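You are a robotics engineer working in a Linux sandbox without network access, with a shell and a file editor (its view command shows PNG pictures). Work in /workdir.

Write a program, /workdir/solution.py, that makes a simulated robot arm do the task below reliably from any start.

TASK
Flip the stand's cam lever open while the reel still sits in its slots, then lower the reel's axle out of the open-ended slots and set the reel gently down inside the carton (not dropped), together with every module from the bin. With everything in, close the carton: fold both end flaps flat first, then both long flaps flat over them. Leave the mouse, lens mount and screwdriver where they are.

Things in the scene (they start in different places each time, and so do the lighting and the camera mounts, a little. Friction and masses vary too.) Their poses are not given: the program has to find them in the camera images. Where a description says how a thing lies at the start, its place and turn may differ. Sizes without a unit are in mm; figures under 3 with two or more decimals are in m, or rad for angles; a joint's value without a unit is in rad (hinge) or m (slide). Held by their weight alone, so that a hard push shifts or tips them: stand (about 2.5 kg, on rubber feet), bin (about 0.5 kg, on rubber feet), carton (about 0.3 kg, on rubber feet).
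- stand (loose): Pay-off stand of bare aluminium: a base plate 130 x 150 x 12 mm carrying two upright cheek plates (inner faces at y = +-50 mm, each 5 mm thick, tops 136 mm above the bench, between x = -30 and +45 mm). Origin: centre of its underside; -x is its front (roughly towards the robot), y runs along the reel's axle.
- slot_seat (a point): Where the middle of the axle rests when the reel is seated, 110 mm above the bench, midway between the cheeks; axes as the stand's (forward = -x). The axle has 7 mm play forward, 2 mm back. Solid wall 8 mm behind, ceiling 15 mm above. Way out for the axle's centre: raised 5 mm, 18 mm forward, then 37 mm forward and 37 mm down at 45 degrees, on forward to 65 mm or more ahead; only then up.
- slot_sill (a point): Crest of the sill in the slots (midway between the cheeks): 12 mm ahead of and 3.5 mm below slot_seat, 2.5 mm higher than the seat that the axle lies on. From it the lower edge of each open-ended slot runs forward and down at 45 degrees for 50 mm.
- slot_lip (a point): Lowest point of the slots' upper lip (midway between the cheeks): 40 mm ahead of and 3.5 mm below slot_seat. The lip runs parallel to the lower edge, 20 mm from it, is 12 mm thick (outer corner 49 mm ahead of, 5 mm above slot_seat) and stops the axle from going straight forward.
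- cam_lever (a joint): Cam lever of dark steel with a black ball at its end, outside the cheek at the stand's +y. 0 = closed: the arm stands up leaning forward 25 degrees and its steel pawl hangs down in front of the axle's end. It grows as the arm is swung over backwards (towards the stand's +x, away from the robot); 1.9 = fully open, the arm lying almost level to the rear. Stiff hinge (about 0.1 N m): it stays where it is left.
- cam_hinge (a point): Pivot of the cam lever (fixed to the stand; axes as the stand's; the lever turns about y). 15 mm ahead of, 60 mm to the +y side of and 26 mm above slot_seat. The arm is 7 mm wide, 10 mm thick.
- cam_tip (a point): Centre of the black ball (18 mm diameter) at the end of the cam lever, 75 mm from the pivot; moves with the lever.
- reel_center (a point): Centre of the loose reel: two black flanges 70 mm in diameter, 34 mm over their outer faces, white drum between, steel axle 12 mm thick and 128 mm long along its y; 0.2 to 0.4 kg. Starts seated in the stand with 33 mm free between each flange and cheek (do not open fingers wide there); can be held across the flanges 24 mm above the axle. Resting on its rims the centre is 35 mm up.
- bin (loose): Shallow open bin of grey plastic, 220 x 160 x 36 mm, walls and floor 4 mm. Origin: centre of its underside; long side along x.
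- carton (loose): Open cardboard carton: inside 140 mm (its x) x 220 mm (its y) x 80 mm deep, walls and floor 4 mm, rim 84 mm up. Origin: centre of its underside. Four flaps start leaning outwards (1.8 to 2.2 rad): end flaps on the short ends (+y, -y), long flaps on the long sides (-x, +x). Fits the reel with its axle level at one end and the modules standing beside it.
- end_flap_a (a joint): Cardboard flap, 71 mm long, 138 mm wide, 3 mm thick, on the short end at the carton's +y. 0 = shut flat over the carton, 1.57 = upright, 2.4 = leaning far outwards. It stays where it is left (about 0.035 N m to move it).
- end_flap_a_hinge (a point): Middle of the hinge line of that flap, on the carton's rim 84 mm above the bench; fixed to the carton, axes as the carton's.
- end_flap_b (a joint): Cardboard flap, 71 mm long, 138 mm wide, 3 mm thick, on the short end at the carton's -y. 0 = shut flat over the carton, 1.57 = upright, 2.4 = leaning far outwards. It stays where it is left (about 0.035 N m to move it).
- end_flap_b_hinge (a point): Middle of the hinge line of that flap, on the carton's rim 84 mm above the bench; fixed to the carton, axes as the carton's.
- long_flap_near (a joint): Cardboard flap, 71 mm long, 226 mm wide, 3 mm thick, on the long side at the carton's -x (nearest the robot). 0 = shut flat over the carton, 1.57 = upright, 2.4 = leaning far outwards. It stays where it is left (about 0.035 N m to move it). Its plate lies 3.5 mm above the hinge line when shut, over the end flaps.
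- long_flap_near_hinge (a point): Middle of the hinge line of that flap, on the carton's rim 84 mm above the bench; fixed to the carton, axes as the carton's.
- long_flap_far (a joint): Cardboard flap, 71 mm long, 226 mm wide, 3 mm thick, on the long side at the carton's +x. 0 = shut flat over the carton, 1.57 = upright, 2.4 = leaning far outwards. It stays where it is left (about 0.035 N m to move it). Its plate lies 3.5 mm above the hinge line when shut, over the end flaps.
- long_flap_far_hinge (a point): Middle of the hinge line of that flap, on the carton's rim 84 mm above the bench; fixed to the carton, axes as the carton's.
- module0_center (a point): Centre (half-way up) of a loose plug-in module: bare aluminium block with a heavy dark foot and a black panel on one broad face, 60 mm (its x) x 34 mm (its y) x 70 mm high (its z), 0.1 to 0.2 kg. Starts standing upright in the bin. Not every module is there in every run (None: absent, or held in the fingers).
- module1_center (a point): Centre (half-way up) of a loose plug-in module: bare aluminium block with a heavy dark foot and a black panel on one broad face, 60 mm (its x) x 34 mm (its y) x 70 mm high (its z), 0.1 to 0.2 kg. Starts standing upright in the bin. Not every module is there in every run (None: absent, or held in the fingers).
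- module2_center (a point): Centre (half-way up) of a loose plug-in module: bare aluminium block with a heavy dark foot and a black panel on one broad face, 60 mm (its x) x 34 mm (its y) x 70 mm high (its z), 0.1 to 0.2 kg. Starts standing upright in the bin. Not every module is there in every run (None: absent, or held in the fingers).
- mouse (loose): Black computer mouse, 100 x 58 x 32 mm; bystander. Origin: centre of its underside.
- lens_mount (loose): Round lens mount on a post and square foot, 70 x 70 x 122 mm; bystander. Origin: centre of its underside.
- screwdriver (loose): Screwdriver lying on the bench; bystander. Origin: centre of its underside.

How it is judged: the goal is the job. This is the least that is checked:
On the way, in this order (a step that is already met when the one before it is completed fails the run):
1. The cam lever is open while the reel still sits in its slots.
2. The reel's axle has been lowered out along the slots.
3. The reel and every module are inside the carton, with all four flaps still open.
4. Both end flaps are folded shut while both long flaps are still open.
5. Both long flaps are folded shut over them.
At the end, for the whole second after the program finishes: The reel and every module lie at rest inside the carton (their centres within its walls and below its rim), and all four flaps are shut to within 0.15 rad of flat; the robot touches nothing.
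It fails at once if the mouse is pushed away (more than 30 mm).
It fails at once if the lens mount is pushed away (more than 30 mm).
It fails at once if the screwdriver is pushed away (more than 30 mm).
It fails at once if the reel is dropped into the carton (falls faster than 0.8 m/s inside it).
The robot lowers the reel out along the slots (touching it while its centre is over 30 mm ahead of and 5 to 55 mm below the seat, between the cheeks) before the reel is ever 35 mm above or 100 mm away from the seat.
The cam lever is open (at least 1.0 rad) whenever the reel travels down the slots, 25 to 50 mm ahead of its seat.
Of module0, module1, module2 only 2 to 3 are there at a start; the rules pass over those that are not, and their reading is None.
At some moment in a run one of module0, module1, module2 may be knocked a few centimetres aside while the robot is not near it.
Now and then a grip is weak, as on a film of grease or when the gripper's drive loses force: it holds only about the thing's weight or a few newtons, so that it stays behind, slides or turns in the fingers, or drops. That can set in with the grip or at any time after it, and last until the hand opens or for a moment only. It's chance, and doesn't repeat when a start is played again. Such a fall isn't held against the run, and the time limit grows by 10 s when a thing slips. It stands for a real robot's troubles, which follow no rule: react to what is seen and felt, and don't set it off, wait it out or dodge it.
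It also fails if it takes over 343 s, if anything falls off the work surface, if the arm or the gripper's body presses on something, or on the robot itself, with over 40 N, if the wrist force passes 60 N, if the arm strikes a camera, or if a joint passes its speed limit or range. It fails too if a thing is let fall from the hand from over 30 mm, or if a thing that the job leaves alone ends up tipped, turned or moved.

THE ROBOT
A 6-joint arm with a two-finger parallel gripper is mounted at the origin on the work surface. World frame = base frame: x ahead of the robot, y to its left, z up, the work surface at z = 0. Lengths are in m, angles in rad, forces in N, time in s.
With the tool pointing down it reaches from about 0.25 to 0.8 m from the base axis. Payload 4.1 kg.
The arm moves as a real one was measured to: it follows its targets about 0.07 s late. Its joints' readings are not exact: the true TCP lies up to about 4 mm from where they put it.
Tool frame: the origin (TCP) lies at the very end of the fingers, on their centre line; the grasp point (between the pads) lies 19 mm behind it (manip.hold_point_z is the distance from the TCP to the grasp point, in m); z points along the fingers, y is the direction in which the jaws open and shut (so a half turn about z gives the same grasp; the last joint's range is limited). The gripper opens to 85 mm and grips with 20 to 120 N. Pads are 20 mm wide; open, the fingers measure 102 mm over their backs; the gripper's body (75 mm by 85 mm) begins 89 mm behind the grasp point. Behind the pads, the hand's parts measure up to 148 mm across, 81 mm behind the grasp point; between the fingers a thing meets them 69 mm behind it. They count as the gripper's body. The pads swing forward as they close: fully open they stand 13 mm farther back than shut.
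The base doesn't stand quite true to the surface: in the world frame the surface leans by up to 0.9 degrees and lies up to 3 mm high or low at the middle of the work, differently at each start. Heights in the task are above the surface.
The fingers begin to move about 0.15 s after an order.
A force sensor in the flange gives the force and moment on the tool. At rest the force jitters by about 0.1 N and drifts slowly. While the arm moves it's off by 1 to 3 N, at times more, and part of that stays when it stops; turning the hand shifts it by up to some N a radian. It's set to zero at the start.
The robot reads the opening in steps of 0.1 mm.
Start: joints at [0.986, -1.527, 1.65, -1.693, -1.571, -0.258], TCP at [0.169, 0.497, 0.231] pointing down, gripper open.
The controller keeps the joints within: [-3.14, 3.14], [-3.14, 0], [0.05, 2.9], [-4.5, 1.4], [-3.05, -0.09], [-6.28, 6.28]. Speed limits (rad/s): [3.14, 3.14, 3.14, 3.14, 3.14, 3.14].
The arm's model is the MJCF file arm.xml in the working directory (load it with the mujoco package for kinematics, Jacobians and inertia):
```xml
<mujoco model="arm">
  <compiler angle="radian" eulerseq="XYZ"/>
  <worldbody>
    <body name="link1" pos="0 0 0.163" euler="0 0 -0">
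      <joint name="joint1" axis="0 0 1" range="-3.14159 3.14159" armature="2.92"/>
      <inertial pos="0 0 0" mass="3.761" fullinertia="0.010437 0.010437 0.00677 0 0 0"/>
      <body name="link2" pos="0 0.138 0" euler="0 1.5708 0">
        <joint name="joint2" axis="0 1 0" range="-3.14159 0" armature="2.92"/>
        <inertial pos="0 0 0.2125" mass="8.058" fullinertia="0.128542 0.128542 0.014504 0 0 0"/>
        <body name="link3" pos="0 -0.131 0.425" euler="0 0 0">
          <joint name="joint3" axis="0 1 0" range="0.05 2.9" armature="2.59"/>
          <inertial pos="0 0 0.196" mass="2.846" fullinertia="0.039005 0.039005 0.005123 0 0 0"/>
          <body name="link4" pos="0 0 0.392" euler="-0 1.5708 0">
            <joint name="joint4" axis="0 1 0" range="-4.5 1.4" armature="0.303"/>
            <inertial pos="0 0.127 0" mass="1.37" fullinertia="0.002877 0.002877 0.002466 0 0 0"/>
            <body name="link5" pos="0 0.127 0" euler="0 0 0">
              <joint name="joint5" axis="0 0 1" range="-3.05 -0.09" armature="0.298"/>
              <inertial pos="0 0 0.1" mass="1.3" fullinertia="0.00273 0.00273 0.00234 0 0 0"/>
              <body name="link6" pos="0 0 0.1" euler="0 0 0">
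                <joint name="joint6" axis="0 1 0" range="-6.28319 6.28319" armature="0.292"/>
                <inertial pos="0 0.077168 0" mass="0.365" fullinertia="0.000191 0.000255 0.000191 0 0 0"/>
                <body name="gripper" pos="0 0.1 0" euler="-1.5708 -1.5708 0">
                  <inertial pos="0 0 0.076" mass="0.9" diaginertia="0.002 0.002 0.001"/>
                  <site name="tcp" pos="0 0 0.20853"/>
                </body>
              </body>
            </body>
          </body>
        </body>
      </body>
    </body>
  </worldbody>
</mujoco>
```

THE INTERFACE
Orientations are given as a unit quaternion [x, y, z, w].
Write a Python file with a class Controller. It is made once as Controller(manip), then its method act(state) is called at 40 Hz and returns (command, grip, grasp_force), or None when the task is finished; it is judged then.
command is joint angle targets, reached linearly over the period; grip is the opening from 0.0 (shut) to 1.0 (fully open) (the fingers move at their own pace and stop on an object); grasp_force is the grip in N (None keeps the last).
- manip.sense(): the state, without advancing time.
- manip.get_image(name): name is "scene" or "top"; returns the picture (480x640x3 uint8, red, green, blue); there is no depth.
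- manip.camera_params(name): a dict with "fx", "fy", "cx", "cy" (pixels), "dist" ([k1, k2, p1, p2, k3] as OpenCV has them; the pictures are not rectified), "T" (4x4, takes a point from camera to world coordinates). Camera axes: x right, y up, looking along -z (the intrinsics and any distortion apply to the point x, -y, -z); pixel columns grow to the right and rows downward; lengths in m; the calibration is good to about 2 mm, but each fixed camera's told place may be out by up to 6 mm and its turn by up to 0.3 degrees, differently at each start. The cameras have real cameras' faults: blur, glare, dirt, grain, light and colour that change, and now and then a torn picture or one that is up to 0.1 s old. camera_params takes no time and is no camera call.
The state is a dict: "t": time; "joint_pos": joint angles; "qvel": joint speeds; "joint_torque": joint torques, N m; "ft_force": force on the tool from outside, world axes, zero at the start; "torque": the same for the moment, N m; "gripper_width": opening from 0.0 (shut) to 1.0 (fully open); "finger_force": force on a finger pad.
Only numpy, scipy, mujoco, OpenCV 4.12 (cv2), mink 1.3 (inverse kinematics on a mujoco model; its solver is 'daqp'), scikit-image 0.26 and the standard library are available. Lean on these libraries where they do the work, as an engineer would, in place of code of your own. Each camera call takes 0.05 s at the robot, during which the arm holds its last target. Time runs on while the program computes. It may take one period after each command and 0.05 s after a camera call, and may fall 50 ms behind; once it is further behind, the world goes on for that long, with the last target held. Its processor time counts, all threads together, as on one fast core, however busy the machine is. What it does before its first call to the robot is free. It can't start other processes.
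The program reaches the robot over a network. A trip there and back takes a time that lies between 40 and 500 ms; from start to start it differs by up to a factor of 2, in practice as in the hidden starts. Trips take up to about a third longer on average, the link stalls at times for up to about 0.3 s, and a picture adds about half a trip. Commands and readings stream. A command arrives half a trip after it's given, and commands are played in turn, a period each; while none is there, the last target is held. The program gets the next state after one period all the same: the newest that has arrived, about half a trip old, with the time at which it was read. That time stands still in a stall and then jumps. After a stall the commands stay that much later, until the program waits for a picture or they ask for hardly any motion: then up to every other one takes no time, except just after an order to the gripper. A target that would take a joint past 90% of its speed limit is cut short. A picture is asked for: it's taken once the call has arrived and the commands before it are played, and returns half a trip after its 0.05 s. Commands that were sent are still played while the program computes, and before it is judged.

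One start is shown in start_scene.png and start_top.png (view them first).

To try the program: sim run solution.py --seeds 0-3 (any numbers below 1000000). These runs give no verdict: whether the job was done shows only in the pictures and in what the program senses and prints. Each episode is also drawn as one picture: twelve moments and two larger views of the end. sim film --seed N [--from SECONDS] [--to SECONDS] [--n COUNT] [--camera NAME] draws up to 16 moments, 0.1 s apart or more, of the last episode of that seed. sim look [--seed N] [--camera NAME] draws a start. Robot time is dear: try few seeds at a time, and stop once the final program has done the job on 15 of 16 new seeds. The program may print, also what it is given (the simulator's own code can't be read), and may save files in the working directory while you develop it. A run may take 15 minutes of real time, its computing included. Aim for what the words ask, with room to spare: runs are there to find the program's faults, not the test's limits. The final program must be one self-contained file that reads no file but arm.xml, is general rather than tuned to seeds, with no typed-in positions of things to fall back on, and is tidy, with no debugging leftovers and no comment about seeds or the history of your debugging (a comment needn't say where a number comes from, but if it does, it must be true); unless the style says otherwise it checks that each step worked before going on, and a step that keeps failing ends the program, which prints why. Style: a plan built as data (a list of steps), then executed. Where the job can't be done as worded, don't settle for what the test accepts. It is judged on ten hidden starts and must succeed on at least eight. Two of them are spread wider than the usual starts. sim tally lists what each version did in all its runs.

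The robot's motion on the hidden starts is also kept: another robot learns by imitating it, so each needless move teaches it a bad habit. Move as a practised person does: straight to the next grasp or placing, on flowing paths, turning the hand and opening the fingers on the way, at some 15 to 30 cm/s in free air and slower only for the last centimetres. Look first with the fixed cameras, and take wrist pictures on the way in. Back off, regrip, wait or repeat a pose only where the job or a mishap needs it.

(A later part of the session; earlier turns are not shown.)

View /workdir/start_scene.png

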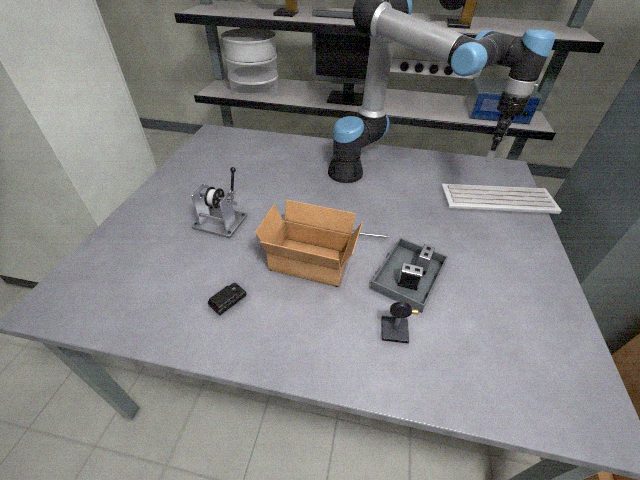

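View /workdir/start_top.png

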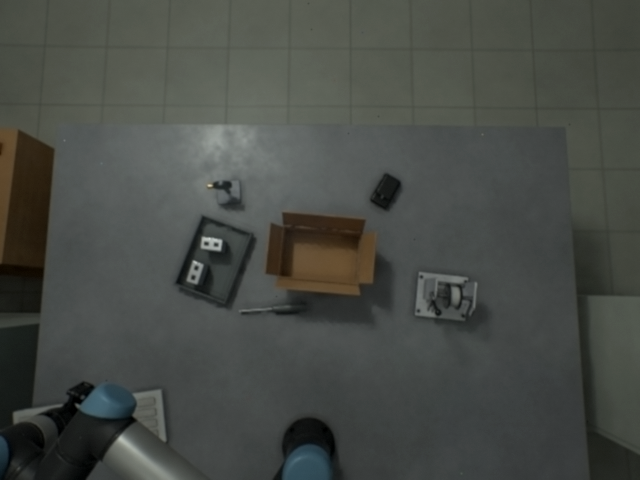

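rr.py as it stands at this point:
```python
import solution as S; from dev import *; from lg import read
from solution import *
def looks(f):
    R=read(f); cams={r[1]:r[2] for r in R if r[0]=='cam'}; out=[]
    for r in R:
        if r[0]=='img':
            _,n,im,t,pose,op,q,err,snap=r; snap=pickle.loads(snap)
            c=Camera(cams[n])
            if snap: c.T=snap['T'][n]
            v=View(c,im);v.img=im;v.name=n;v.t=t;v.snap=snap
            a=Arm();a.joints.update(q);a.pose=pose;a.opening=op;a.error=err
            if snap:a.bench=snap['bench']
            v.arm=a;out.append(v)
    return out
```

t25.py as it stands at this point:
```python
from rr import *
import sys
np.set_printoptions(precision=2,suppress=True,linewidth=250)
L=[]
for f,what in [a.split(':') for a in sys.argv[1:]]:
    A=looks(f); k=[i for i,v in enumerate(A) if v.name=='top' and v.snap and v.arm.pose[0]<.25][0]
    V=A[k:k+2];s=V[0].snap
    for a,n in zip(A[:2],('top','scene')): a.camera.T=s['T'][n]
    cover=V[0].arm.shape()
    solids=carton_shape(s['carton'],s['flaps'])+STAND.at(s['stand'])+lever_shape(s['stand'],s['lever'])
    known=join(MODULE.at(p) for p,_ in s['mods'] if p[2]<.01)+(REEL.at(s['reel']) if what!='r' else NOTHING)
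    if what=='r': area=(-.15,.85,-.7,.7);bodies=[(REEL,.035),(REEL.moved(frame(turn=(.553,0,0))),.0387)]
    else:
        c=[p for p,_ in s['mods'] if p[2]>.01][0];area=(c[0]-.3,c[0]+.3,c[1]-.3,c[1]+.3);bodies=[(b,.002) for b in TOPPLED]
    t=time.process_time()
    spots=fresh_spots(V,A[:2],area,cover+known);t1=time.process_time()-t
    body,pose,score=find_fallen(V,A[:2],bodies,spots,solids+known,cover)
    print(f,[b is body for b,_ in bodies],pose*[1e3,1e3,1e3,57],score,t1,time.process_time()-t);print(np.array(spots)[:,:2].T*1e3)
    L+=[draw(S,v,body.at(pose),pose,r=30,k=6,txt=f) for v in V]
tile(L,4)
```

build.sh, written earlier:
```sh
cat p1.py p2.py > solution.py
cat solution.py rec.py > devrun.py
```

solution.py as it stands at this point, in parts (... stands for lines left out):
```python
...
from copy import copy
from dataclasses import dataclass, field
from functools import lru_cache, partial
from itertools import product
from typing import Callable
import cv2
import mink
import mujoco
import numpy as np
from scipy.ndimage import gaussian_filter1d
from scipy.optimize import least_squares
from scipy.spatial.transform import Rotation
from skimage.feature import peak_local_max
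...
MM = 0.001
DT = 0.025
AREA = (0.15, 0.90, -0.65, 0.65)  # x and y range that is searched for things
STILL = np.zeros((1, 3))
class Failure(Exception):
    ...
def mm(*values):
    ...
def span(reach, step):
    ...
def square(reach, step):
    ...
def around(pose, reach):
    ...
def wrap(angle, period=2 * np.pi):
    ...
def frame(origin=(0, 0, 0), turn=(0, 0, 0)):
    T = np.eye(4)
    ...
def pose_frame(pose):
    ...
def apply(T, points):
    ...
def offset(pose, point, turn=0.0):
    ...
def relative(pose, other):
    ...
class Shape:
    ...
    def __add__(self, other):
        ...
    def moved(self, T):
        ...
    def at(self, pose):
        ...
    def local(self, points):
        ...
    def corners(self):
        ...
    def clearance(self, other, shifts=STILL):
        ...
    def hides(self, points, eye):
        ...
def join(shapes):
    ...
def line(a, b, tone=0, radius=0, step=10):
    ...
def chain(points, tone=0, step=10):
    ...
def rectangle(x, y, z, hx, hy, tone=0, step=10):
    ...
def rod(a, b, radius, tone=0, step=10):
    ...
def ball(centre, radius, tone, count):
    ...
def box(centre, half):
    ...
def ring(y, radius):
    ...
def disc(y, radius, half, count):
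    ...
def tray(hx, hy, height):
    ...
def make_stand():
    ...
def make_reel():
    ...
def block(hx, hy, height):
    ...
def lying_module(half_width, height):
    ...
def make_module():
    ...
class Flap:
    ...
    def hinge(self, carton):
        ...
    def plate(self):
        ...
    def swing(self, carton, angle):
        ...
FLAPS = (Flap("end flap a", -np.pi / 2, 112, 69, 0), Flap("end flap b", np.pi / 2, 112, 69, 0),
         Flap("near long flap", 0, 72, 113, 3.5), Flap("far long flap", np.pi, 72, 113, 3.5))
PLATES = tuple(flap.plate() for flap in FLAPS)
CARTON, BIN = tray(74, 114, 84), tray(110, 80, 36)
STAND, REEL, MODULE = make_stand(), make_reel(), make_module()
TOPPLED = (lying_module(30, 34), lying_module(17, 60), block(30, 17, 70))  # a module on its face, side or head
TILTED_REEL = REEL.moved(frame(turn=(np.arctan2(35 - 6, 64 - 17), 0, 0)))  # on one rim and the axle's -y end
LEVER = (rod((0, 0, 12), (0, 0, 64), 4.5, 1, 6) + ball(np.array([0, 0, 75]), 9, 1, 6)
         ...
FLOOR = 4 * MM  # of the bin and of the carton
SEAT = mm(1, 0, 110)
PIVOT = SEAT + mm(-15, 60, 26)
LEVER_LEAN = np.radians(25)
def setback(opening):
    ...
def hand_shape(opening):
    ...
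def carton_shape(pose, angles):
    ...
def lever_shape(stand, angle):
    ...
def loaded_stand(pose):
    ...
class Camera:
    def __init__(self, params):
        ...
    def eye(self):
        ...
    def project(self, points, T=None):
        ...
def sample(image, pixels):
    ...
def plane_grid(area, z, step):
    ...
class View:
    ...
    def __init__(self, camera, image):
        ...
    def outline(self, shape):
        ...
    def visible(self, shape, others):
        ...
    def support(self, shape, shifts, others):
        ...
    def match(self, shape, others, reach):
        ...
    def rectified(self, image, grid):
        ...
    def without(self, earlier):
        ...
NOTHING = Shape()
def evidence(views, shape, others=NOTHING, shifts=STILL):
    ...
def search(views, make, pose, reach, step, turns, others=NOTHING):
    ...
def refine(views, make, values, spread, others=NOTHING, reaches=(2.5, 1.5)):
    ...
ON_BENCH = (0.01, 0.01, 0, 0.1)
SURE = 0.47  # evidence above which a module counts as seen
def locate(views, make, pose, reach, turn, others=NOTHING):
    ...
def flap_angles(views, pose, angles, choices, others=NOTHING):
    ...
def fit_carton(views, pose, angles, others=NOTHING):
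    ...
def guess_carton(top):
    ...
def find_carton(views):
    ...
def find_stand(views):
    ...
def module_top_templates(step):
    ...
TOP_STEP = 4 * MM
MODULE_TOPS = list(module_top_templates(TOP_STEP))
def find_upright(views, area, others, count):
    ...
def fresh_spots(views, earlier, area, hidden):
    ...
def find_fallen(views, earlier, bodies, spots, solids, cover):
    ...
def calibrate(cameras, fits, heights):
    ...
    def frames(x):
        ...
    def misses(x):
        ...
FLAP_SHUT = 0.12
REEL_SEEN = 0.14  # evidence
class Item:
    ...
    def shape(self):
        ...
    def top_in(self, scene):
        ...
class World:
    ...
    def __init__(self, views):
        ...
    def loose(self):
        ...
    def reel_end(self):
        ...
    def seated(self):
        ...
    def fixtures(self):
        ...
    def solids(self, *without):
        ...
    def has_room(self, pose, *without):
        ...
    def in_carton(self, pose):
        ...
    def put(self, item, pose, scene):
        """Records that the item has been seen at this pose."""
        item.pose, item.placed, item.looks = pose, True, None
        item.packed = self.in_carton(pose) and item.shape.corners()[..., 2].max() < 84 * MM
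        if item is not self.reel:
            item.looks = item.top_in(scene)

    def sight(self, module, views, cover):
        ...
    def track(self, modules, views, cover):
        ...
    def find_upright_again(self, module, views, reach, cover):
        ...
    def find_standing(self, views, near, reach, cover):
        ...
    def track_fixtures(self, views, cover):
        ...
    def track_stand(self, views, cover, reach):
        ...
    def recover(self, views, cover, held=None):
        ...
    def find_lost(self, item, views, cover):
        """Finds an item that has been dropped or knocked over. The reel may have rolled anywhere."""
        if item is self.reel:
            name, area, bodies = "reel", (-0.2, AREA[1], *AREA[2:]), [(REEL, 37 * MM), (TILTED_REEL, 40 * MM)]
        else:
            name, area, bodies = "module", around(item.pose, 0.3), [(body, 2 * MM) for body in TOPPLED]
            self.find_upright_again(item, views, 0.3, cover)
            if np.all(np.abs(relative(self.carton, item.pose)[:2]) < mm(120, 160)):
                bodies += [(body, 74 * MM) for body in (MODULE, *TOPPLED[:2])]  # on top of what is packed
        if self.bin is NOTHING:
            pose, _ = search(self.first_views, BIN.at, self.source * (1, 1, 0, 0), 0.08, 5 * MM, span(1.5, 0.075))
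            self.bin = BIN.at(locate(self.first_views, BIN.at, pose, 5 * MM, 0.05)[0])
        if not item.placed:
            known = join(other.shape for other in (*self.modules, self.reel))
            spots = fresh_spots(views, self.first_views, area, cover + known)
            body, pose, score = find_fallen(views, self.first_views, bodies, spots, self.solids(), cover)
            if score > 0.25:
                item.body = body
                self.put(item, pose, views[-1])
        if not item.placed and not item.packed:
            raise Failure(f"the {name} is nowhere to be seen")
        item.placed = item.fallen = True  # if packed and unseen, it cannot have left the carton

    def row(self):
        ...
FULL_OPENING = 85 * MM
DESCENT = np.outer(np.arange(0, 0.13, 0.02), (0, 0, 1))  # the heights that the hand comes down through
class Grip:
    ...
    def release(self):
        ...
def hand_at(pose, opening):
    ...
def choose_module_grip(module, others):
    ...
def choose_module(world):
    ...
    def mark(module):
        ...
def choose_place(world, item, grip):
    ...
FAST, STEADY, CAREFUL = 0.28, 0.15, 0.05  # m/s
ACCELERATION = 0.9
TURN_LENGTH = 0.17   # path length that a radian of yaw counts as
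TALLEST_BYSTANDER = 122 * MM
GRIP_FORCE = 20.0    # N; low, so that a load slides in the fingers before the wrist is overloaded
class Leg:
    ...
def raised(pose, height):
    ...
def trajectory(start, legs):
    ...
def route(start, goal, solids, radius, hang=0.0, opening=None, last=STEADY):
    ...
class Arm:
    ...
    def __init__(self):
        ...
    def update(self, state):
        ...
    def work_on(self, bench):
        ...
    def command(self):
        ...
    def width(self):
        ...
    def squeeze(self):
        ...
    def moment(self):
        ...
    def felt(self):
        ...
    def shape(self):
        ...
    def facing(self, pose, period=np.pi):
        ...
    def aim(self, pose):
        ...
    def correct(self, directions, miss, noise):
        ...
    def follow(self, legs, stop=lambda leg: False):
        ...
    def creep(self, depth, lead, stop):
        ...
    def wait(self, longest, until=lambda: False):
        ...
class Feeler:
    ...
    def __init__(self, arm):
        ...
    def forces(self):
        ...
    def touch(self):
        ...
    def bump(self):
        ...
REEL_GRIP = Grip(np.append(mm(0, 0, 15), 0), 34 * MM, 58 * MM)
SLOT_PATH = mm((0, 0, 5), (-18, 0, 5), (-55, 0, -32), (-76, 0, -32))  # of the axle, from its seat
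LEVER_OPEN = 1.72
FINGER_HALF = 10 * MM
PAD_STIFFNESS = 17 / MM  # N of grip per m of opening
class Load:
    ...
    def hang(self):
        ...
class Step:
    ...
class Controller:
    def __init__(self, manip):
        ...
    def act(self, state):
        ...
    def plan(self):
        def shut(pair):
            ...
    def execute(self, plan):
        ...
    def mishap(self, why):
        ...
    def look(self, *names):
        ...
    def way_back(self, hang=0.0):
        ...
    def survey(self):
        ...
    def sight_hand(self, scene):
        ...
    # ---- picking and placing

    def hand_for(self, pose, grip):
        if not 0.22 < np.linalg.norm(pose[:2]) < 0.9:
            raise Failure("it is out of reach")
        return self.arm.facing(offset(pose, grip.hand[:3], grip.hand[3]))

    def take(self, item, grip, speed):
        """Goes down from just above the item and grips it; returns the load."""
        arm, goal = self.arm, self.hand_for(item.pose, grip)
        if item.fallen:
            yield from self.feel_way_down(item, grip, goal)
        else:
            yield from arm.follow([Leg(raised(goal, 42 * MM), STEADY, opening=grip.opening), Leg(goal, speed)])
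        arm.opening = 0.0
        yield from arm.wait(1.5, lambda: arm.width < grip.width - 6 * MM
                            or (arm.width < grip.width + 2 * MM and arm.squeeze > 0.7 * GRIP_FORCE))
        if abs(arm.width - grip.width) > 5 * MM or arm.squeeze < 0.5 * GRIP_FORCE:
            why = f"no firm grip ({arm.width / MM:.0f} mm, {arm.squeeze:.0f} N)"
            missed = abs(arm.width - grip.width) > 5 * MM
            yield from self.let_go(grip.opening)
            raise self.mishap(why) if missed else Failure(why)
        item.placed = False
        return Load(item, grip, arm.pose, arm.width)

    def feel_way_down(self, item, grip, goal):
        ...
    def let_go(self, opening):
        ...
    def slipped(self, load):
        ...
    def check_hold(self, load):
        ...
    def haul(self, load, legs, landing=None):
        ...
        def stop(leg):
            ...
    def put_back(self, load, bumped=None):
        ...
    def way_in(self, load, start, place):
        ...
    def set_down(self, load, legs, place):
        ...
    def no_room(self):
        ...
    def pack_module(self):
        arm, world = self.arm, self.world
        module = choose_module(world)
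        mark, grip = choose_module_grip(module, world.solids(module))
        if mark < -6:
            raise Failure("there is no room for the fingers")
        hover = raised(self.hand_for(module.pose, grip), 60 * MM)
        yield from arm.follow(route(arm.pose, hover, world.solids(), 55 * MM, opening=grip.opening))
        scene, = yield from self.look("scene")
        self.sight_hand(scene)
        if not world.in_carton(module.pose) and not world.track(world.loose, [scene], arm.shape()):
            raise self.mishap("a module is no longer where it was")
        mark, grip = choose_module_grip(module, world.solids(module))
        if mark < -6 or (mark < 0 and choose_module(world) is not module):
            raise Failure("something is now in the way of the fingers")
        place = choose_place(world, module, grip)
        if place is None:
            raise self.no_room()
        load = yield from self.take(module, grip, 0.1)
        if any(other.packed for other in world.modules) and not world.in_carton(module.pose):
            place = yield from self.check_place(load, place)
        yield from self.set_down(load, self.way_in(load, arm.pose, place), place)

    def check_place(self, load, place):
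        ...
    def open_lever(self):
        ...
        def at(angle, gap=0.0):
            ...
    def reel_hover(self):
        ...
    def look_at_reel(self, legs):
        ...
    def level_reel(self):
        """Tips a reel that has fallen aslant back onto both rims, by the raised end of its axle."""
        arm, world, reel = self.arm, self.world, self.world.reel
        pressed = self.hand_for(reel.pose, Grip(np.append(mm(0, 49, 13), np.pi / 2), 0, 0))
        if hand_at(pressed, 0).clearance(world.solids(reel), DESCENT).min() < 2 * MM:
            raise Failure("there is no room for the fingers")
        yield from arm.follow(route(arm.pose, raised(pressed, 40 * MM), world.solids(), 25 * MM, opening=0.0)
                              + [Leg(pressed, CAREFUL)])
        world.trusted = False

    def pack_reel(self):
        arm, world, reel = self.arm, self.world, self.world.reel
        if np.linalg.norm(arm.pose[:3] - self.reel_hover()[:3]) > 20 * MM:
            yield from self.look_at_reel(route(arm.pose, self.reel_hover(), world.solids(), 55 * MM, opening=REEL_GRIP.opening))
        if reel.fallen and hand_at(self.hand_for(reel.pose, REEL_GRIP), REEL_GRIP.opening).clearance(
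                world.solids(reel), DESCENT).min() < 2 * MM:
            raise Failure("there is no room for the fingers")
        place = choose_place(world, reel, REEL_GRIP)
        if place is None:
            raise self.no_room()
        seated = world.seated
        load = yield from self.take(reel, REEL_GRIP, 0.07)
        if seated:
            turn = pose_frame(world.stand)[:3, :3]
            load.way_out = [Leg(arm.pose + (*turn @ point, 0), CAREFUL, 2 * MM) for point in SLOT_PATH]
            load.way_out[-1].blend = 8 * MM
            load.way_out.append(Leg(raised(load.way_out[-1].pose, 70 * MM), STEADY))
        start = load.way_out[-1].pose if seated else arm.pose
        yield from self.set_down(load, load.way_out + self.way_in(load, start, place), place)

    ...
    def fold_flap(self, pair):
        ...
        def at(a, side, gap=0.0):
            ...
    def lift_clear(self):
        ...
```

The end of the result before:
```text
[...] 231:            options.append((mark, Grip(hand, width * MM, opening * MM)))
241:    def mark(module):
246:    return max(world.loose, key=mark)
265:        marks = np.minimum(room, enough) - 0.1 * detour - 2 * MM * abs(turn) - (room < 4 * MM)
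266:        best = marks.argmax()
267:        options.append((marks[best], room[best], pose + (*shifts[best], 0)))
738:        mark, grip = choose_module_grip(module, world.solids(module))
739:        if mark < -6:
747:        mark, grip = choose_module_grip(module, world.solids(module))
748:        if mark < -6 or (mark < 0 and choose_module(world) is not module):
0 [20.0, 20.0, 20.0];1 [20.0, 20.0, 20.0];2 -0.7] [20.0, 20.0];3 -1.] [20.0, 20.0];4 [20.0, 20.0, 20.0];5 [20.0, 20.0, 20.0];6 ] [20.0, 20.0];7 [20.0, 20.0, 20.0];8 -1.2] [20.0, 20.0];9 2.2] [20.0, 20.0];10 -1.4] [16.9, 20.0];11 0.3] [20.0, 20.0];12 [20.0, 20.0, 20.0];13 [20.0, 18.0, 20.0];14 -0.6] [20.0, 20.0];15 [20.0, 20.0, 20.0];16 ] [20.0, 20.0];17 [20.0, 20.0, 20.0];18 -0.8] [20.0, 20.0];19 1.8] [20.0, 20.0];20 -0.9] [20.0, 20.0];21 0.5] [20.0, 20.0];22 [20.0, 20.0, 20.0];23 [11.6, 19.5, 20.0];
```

```bash
cd /workdir && export OMP_NUM_THREADS=1 OPENBLAS_NUM_THREADS=1 && python - <<'E'
s=open('p2.py').read()
def rep(a,b):
    global s
    assert s.count(a)==1,(s.count(a),a); s=s.replace(a,b)
rep('        if mark < -6:\n','        if mark < 0:\n')
rep('if mark < -6 or (mark < 0 and choose_module(world) is not module):','if mark < 0:')
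rep('''item.pose, item.placed, item.looks = pose, True, None''','''item.pose, item.placed, item.fallen, item.looks = pose, True, False, None''')
rep('''                self.put(item, pose, views[-1])
        if not item.placed and''','''                self.put(item, pose, views[-1])
                item.fallen = True
        if not item.placed and''')
rep('item.placed = item.fallen = True  #','item.placed = True  #')
rep('''        pressed = self.hand_for(reel.pose, Grip(np.append(mm(0, 49, 13), np.pi / 2), 0, 0))
        if hand_at(pressed, 0).clearance(world.solids(reel), DESCENT).min() < 2 * MM:
            raise Failure("there is no room for the fingers")
''','''        pressed = self.hand_for(reel.pose, Grip(np.append(mm(0, 50, 13), 0), 0, 0))
        self.check_room(reel, pressed, 0)
''')
rep('''                              + [Leg(pressed, CAREFUL)])
        world.trusted = False
''','''                              + [Leg(pressed, CAREFUL)])
        world.trusted = False
        yield from self.survey()
        if reel.body is not REEL:
            raise Failure("it is still aslant")
''')
rep('''        if reel.fallen and hand_at(self.hand_for(reel.pose, REEL_GRIP), REEL_GRIP.opening).clearance(
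                world.solids(reel), DESCENT).min() < 2 * MM:
            raise Failure("there is no room for the fingers")
''','''        if reel.fallen:
            self.check_room(reel, self.hand_for(reel.pose, REEL_GRIP), REEL_GRIP.opening)
''')
rep('''    def take(self''','''    def check_room(self, item, hand, opening):
        if hand_at(hand, opening).clearance(self.world.solids(item), DESCENT).min() < 2 * MM:
            raise Failure("there is no room for the fingers")

    def take(self''')
open('p2.py','w').write(s)
E
sh build.sh; python fake.py 3 | tail -1
for f in dA dB dC dD; do l=$(tail -n1 $f.py); cat devrun.py drop.py > $f.py; echo "$l" >> $f.py; done
(sim run dA.py --seeds 15 & sim run dD.py --seeds 13; wait) 2>&1 | grep -v " miss "
```

```text
3 37.625 vmax 1.30 [1.19, 0.4, 0.05, 0.11, 0.07] [ 0. 44.  4. 90.] [-44.  52.   4.  90.] [  0. -48.  39.  49.] 11
seed 15: ran (84.43 s, 5.03 s of it while the program computed)
  peaks (forces smoothed over 0.04 s; joint_speed as a share of its limit): {'wrist_N': 19.72, 'joint_speed': 0.5}
  printed:
    runs/2580647723
      DROP 19.9 [ 433. -395.  189.  178.]
    20.3 s, pack the modules: it slipped out of the fingers
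    41.0 s, pack the modules: a finger came down on it
    47.9 s, pack the modules: a finger came down on it
    54.8 s, pack the modules: a finger came down on it
    61.8 s, pack the modules: a finger came down on it
    68.8 s, pack the modules: a finger came down on it
    76.1 s, pack the modules: a finger came down on it
    83.0 s, pack the modules: a finger came down on it
    Stopped: could not pack the modules: a finger came down on it.
seed 15 drawn, picture: /workdir/pics/film_63_15.png
1 run
seed 13: ran (81.14 s, 5.38 s of it while the program computed)
  peaks (forces smoothed over 0.04 s; joint_speed as a share of its limit): {'wrist_N': 22.41, 'joint_speed': 0.33}
  printed:
    runs/2580779460
      DROP 12.8 [ 442. -292.  229. -295.]
    13.4 s, pack the reel: it slipped out of the fingers
    55.8 s: a module has moved in the carton
    Done: the carton is packed and shut.
seed 13 drawn, picture: /workdir/pics/film_64_13.png
1 run
```

View /workdir/pics/film_64_13.png

```bash
cd /workdir && export OMP_NUM_THREADS=1 OPENBLAS_NUM_THREADS=1 && cat > t30.py <<'E'
from rr import *
np.set_printoptions(precision=2,suppress=True,linewidth=250);u=[1e3,1e3,1e3,57.3]
R=[r for r in read('2580647723') if r[0]=='st']
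for k in range(1,len(R)):
    if 'feel_way' in R[k-1][-1] and 'feel_way' not in R[k][-1]:
        r=R[k];b=R[k-40];print(r[1]['t'],r[2]*u,r[3],r[1]['ft_force']-b[1]['ft_force'],r[1]['torque']-b[1]['torque'],r[6]*1e3)
E
python t30.py; python t25.py 2580647723:m
```

View /workdir/pics/z.png

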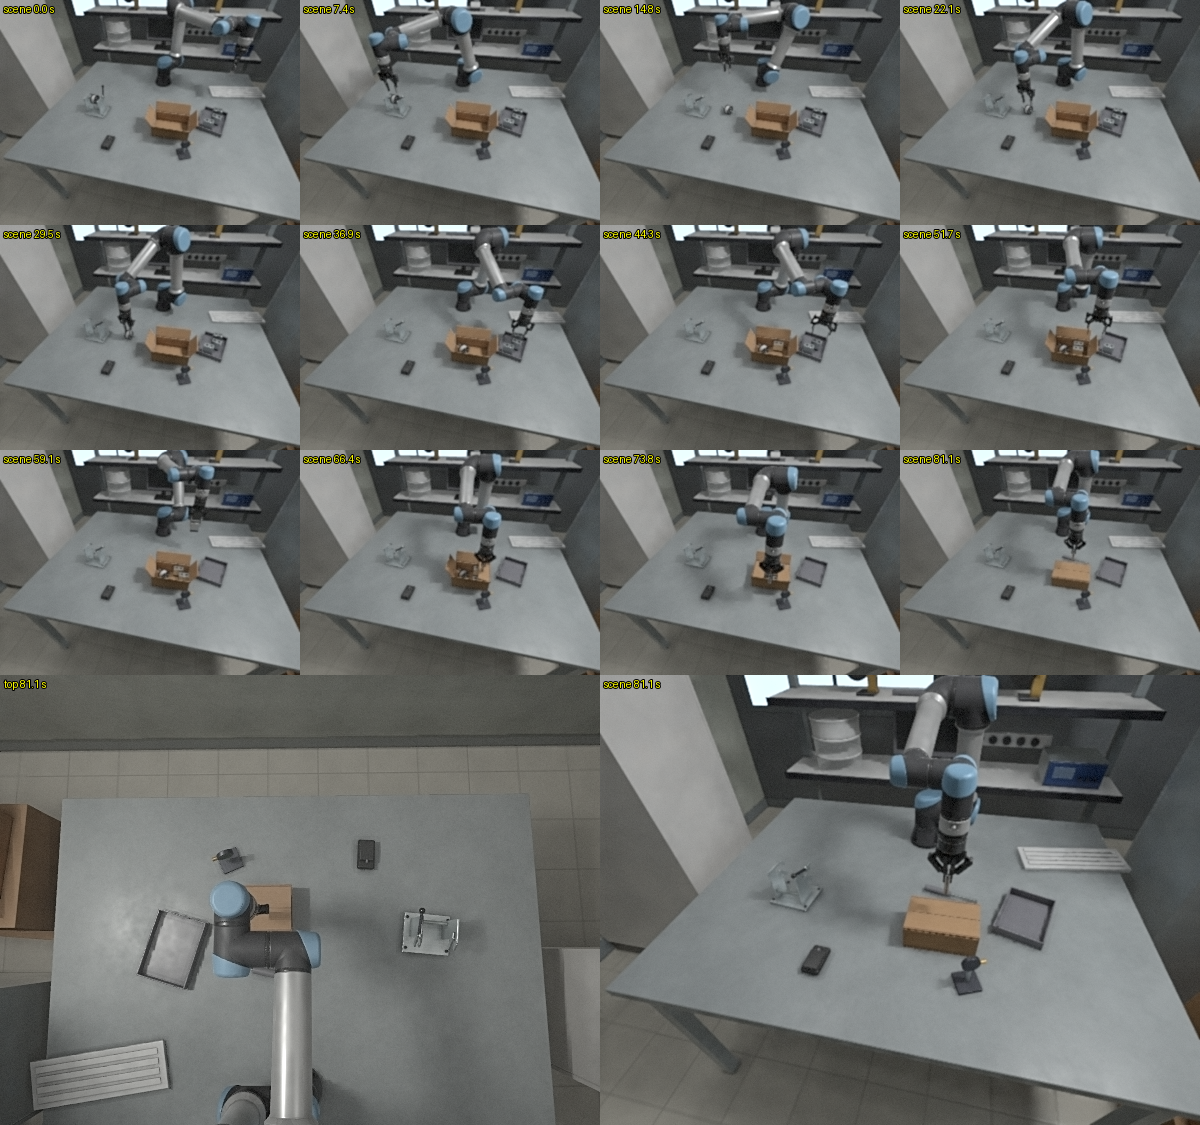

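```text
40.975 [ 428.78 -229.75   17.43   46.92] 0.085 [-1.51  0.78  8.81] [ 0.11  0.21 -0.01] [-7.41  1.22 -1.12]
47.9 [ 433.9  -234.54   17.59   46.92] 0.085 [-2.    1.    9.74] [0.12 0.21 0.  ] [-7.55  1.34 -0.97]
54.8333 [ 439.01 -239.32   17.47   46.92] 0.085 [-1.97  1.32  9.79] [0.12 0.18 0.01] [-7.42  1.27 -1.1 ]
61.7917 [ 444.12 -244.1    17.42   46.92] 0.085 [-1.84  1.97  9.68] [0.11 0.2  0.  ] [-7.35  1.19 -1.12]
68.7833 [ 449.23 -248.88   17.26   46.92] 0.085 [-1.74  0.48  9.42] [0.13 0.19 0.  ] [-7.28  1.23 -1.23]
76.0833 [ 454.35 -253.66   17.38   46.92] 0.085 [-1.85  1.26 10.31] [0.12 0.18 0.02] [-7.39  1.27 -1.14]
82.9833 [ 459.46 -258.44   17.52   46.92] 0.085 [-1.13  1.64  9.23] [ 0.14  0.19 -0.01] [-7.42  1.06 -0.95]
2580647723 [True, False, False] [ 429.08 -229.96    2.    136.58] 0.7159162575686825 0.2195367960000001 2.8087379199999996
[[ 411.3   543.3   201.3   183.3   417.3   567.3   567.3 ]
 [-212.53  -44.53 -404.53 -308.53 -422.53  -74.53 -230.53]]
```

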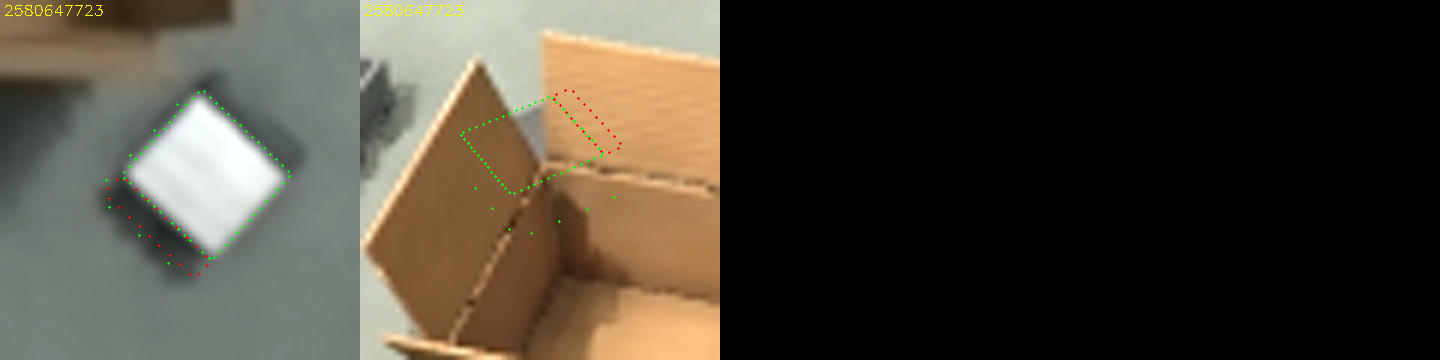

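```bash
cd /workdir && export OMP_NUM_THREADS=1 OPENBLAS_NUM_THREADS=1 && cat > t30.py <<'E'
from rr import *
np.set_printoptions(precision=2,suppress=True,linewidth=250);u=[1e3,1e3,1e3,57.3]
for f,a,b in (('2580647723',40.4,41.2),('2580647723',82.5,83.1),('1139524703',0,0)):
  R=[r for r in read(f) if r[0]=='st']
  for r in ([r for r in R if a<r[1]['t']<b][::2] if b else R[-8:]):
    s=r[1];print(s['t'],r[2]*u,s['ft_force'],s['torque'],s['finger_force'],s['gripper_width'],s['joint_torque'])
E
python t30.py; sim film --seed 15 --from 40.9 --to 83 --n 2 --camera scene
```

```text
40.425 [ 428.78 -229.75   18.19   46.92] [ 0.43 -0.54  0.41] [ 0.    0.02 -0.02] 0.0 0.9997189695550351 [ -0.3  -26.17 -18.31  -2.52  -0.1   -0.02]
40.475 [ 428.78 -229.75   18.01   46.92] [ 0.24 -0.44 -0.  ] [ 0.01  0.01 -0.02] 0.0 0.9997189695550351 [ -0.44 -26.16 -18.24  -2.45  -0.04   0.  ]
40.5167 [ 428.78 -229.75   17.83   46.92] [ 0.47 -0.67  0.39] [-0.    0.   -0.01] 0.0 0.9997189695550351 [ -0.47 -26.25 -18.27  -2.58   0.     0.05]
40.5833 [ 428.78 -229.75   17.65   46.92] [ 0.55 -0.68  1.06] [-0.    0.01 -0.03] 0.0 0.9997189695550351 [ -0.28 -26.28 -18.26  -2.5   -0.02  -0.01]
40.6333 [ 428.78 -229.75   17.47   46.92] [ 0.22 -0.71  0.73] [-0.01  0.   -0.02] 0.15435118719324237 0.9997189695550351 [ -0.35 -26.29 -18.26  -2.51   0.02   0.07]
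40.6833 [ 428.78 -229.75   17.38   46.92] [-0.22 -0.05  3.88] [ 0.07  0.14 -0.04] 1.6685561661142856 0.9997189695550351 [ -0.37 -24.59 -17.28  -2.36  -0.03  -0.04]
40.7333 [ 428.78 -229.75   17.38   46.92] [-0.35  0.22  5.46] [ 0.09  0.17 -0.02] 2.4937115603825077 0.9997189695550351 [ -0.44 -23.8  -16.7   -2.14   0.08  -0.01]
40.7667 [ 428.78 -229.75   17.38   46.92] [-0.68  0.42  6.94] [ 0.08  0.18 -0.03] 3.0643504456384107 0.9997189695550351 [ -0.47 -23.27 -16.36  -2.06   0.06   0.02]
40.825 [ 428.78 -229.75   17.38   46.92] [-0.96  0.23  9.09] [ 0.1   0.2  -0.03] 4.059173920832109 0.9997189695550351 [ -0.5  -22.38 -15.76  -1.88   0.11   0.01]
40.875 [ 428.78 -229.75   17.38   46.92] [-1.2   0.61  9.99] [ 0.09  0.22 -0.04] 4.642771061626263 0.9997189695550351 [ -0.42 -21.97 -15.3   -1.79   0.08  -0.08]
40.9333 [ 428.78 -229.75   17.38   46.92] [-0.99  0.64  9.61] [ 0.1   0.22 -0.03] 4.528892919479404 0.9997189695550351 [ -0.38 -21.77 -15.36  -1.75   0.09   0.03]
40.975 [ 428.78 -229.75   17.43   46.92] [-1.04  0.57  9.67] [ 0.1   0.21 -0.03] 4.476043559261598 0.9997189695550351 [ -0.48 -21.89 -15.41  -1.87   0.22  -0.01]
41.0167 [ 428.78 -229.75   18.06   46.92] [-0.82  0.38  9.63] [ 0.09  0.21 -0.03] 4.440505439706612 0.9997189695550351 [ -0.46 -21.9  -15.55  -1.89   0.04  -0.01]
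41.0667 [ 428.78 -229.75   20.28   46.92] [-0.87  0.47  9.19] [ 0.1   0.23 -0.04] 4.423655280552339 0.9997189695550351 [ -0.42 -21.99 -15.43  -1.84   0.16  -0.09]
41.1333 [ 428.78 -229.75   24.75   46.92] [-1.03  0.25  9.66] [ 0.09  0.22 -0.03] 4.4172058696858585 0.9997189695550351 [ -0.47 -21.95 -15.42  -1.77   0.06  -0.01]
41.1583 [ 428.78 -229.75   31.5    46.92] [-0.86  0.53  9.53] [ 0.08  0.2  -0.04] 4.384220835927408 0.9997189695550351 [ -0.4  -22.08 -15.47  -1.86   0.     0.03]
82.5083 [ 459.46 -258.44   18.01   46.92] [ 0.57 -0.25  0.4 ] [-0.    0.02 -0.02] 0.0 0.9997189695550351 [ -0.44 -30.32 -18.57  -2.47  -0.05  -0.06]
82.5583 [ 459.46 -258.44   17.83   46.92] [ 0.88 -0.46  0.74] [-0.02  0.01 -0.03] 0.0 0.9997189695550351 [ -0.46 -30.33 -18.65  -2.49  -0.01  -0.06]
82.6167 [ 459.46 -258.44   17.65   46.92] [ 0.67 -0.08  1.4 ] [-0.    0.02 -0.02] 0.6323700194297999 0.9997189695550351 [ -0.35 -30.24 -18.5   -2.33   0.03   0.04]
82.6667 [ 459.46 -258.44   17.52   46.92] [0.1  0.53 3.94] [ 0.07  0.14 -0.03] 1.7761101858923212 0.9997189695550351 [ -0.38 -28.49 -17.55  -2.29   0.02   0.02]
82.7083 [ 459.46 -258.44   17.52   46.92] [-0.04  0.61  5.52] [ 0.09  0.16 -0.03] 2.491971782192195 0.9997189695550351 [ -0.52 -27.77 -16.91  -2.11   0.01   0.  ]
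82.7667 [ 459.46 -258.44   17.52   46.92] [-0.61  0.95  7.71] [ 0.09  0.18 -0.01] 3.4841982781654224 0.9997189695550351 [ -0.54 -26.72 -16.42  -1.99   0.1   -0.05]
82.8083 [ 459.46 -258.44   17.52   46.92] [-0.72  0.81  8.98] [ 0.12  0.2  -0.01] 4.189538478967734 0.9997189695550351 [ -0.53 -25.91 -15.83  -1.88  -0.     0.04]
82.8583 [ 459.46 -258.44   17.52   46.92] [-1.27  0.92 10.32] [ 0.13  0.19 -0.01] 4.8482653009705245 0.9997189695550351 [ -0.51 -25.4  -15.46  -1.63   0.12  -0.05]
82.9167 [ 459.46 -258.44   17.52   46.92] [-0.77  0.93 10.46] [ 0.13  0.2  -0.02] 4.792404608451761 0.9997189695550351 [ -0.5  -25.32 -15.4   -1.78   0.07  -0.  ]
82.95 [ 459.46 -258.44   17.52   46.92] [-0.79  0.74 10.52] [ 0.14  0.2  -0.02] 4.7333636053372175 0.9997189695550351 [ -0.45 -25.35 -15.45  -1.79   0.06  -0.02]
35.3167 [ 439.12 -238.62   10.48   51.22] [-0.25 -1.29 -1.43] [ 0.01  0.02 -0.01] 0.0 0.9997189695550351 [  0.21 -36.55 -24.71  -2.13   0.01   0.05]
35.35 [ 439.12 -238.62   10.15   51.22] [-0.1  -0.43 -0.08] [ 0.03  0.03 -0.01] 0.0 0.9997189695550351 [ -0.03 -30.55 -21.07  -2.77   0.04   0.02]
35.3667 [ 439.12 -238.62   10.03   51.22] [-0.19  0.24  1.7 ] [ 0.02  0.03 -0.01] 0.0 0.9997189695550351 [ -0.44 -23.   -16.72  -3.2   -0.    -0.04]
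35.3917 [ 439.12 -238.62   10.     51.22] [ 0.82 -0.14  2.12] [-0.01 -0.01  0.  ] 0.0 0.9997189695550351 [ -0.78 -20.03 -14.35  -2.74  -0.06   0.04]
35.4167 [ 439.12 -238.62   10.     51.22] [ 0.52 -0.03  1.76] [-0.03 -0.02 -0.  ] 0.0 0.9997189695550351 [ -0.78 -21.78 -15.1   -2.53  -0.06  -0.01]
35.4333 [ 439.12 -238.62   10.     51.22] [ 1.51 -0.31  1.12] [-0.02  0.   -0.02] 0.0 0.9997189695550351 [ -0.64 -23.48 -16.19  -2.55   0.01  -0.1 ]
35.4667 [ 439.12 -238.62   10.     51.22] [1.37 0.17 0.33] [-0.02  0.   -0.01] 0.0 0.9997189695550351 [ -0.54 -26.1  -17.91  -2.48  -0.04  -0.04]
35.5 [ 439.12 -238.62   10.     51.22] [0.31 0.01 0.03] [-0.    0.   -0.01] 0.08300830039161156 0.9997189695550351 [ -0.33 -28.45 -18.99  -2.48   0.05  -0.04]
picture: /workdir/pics/part_3_15.png
```

View /workdir/pics/part_3_15.png

View /workdir/pics/film_63_15.png

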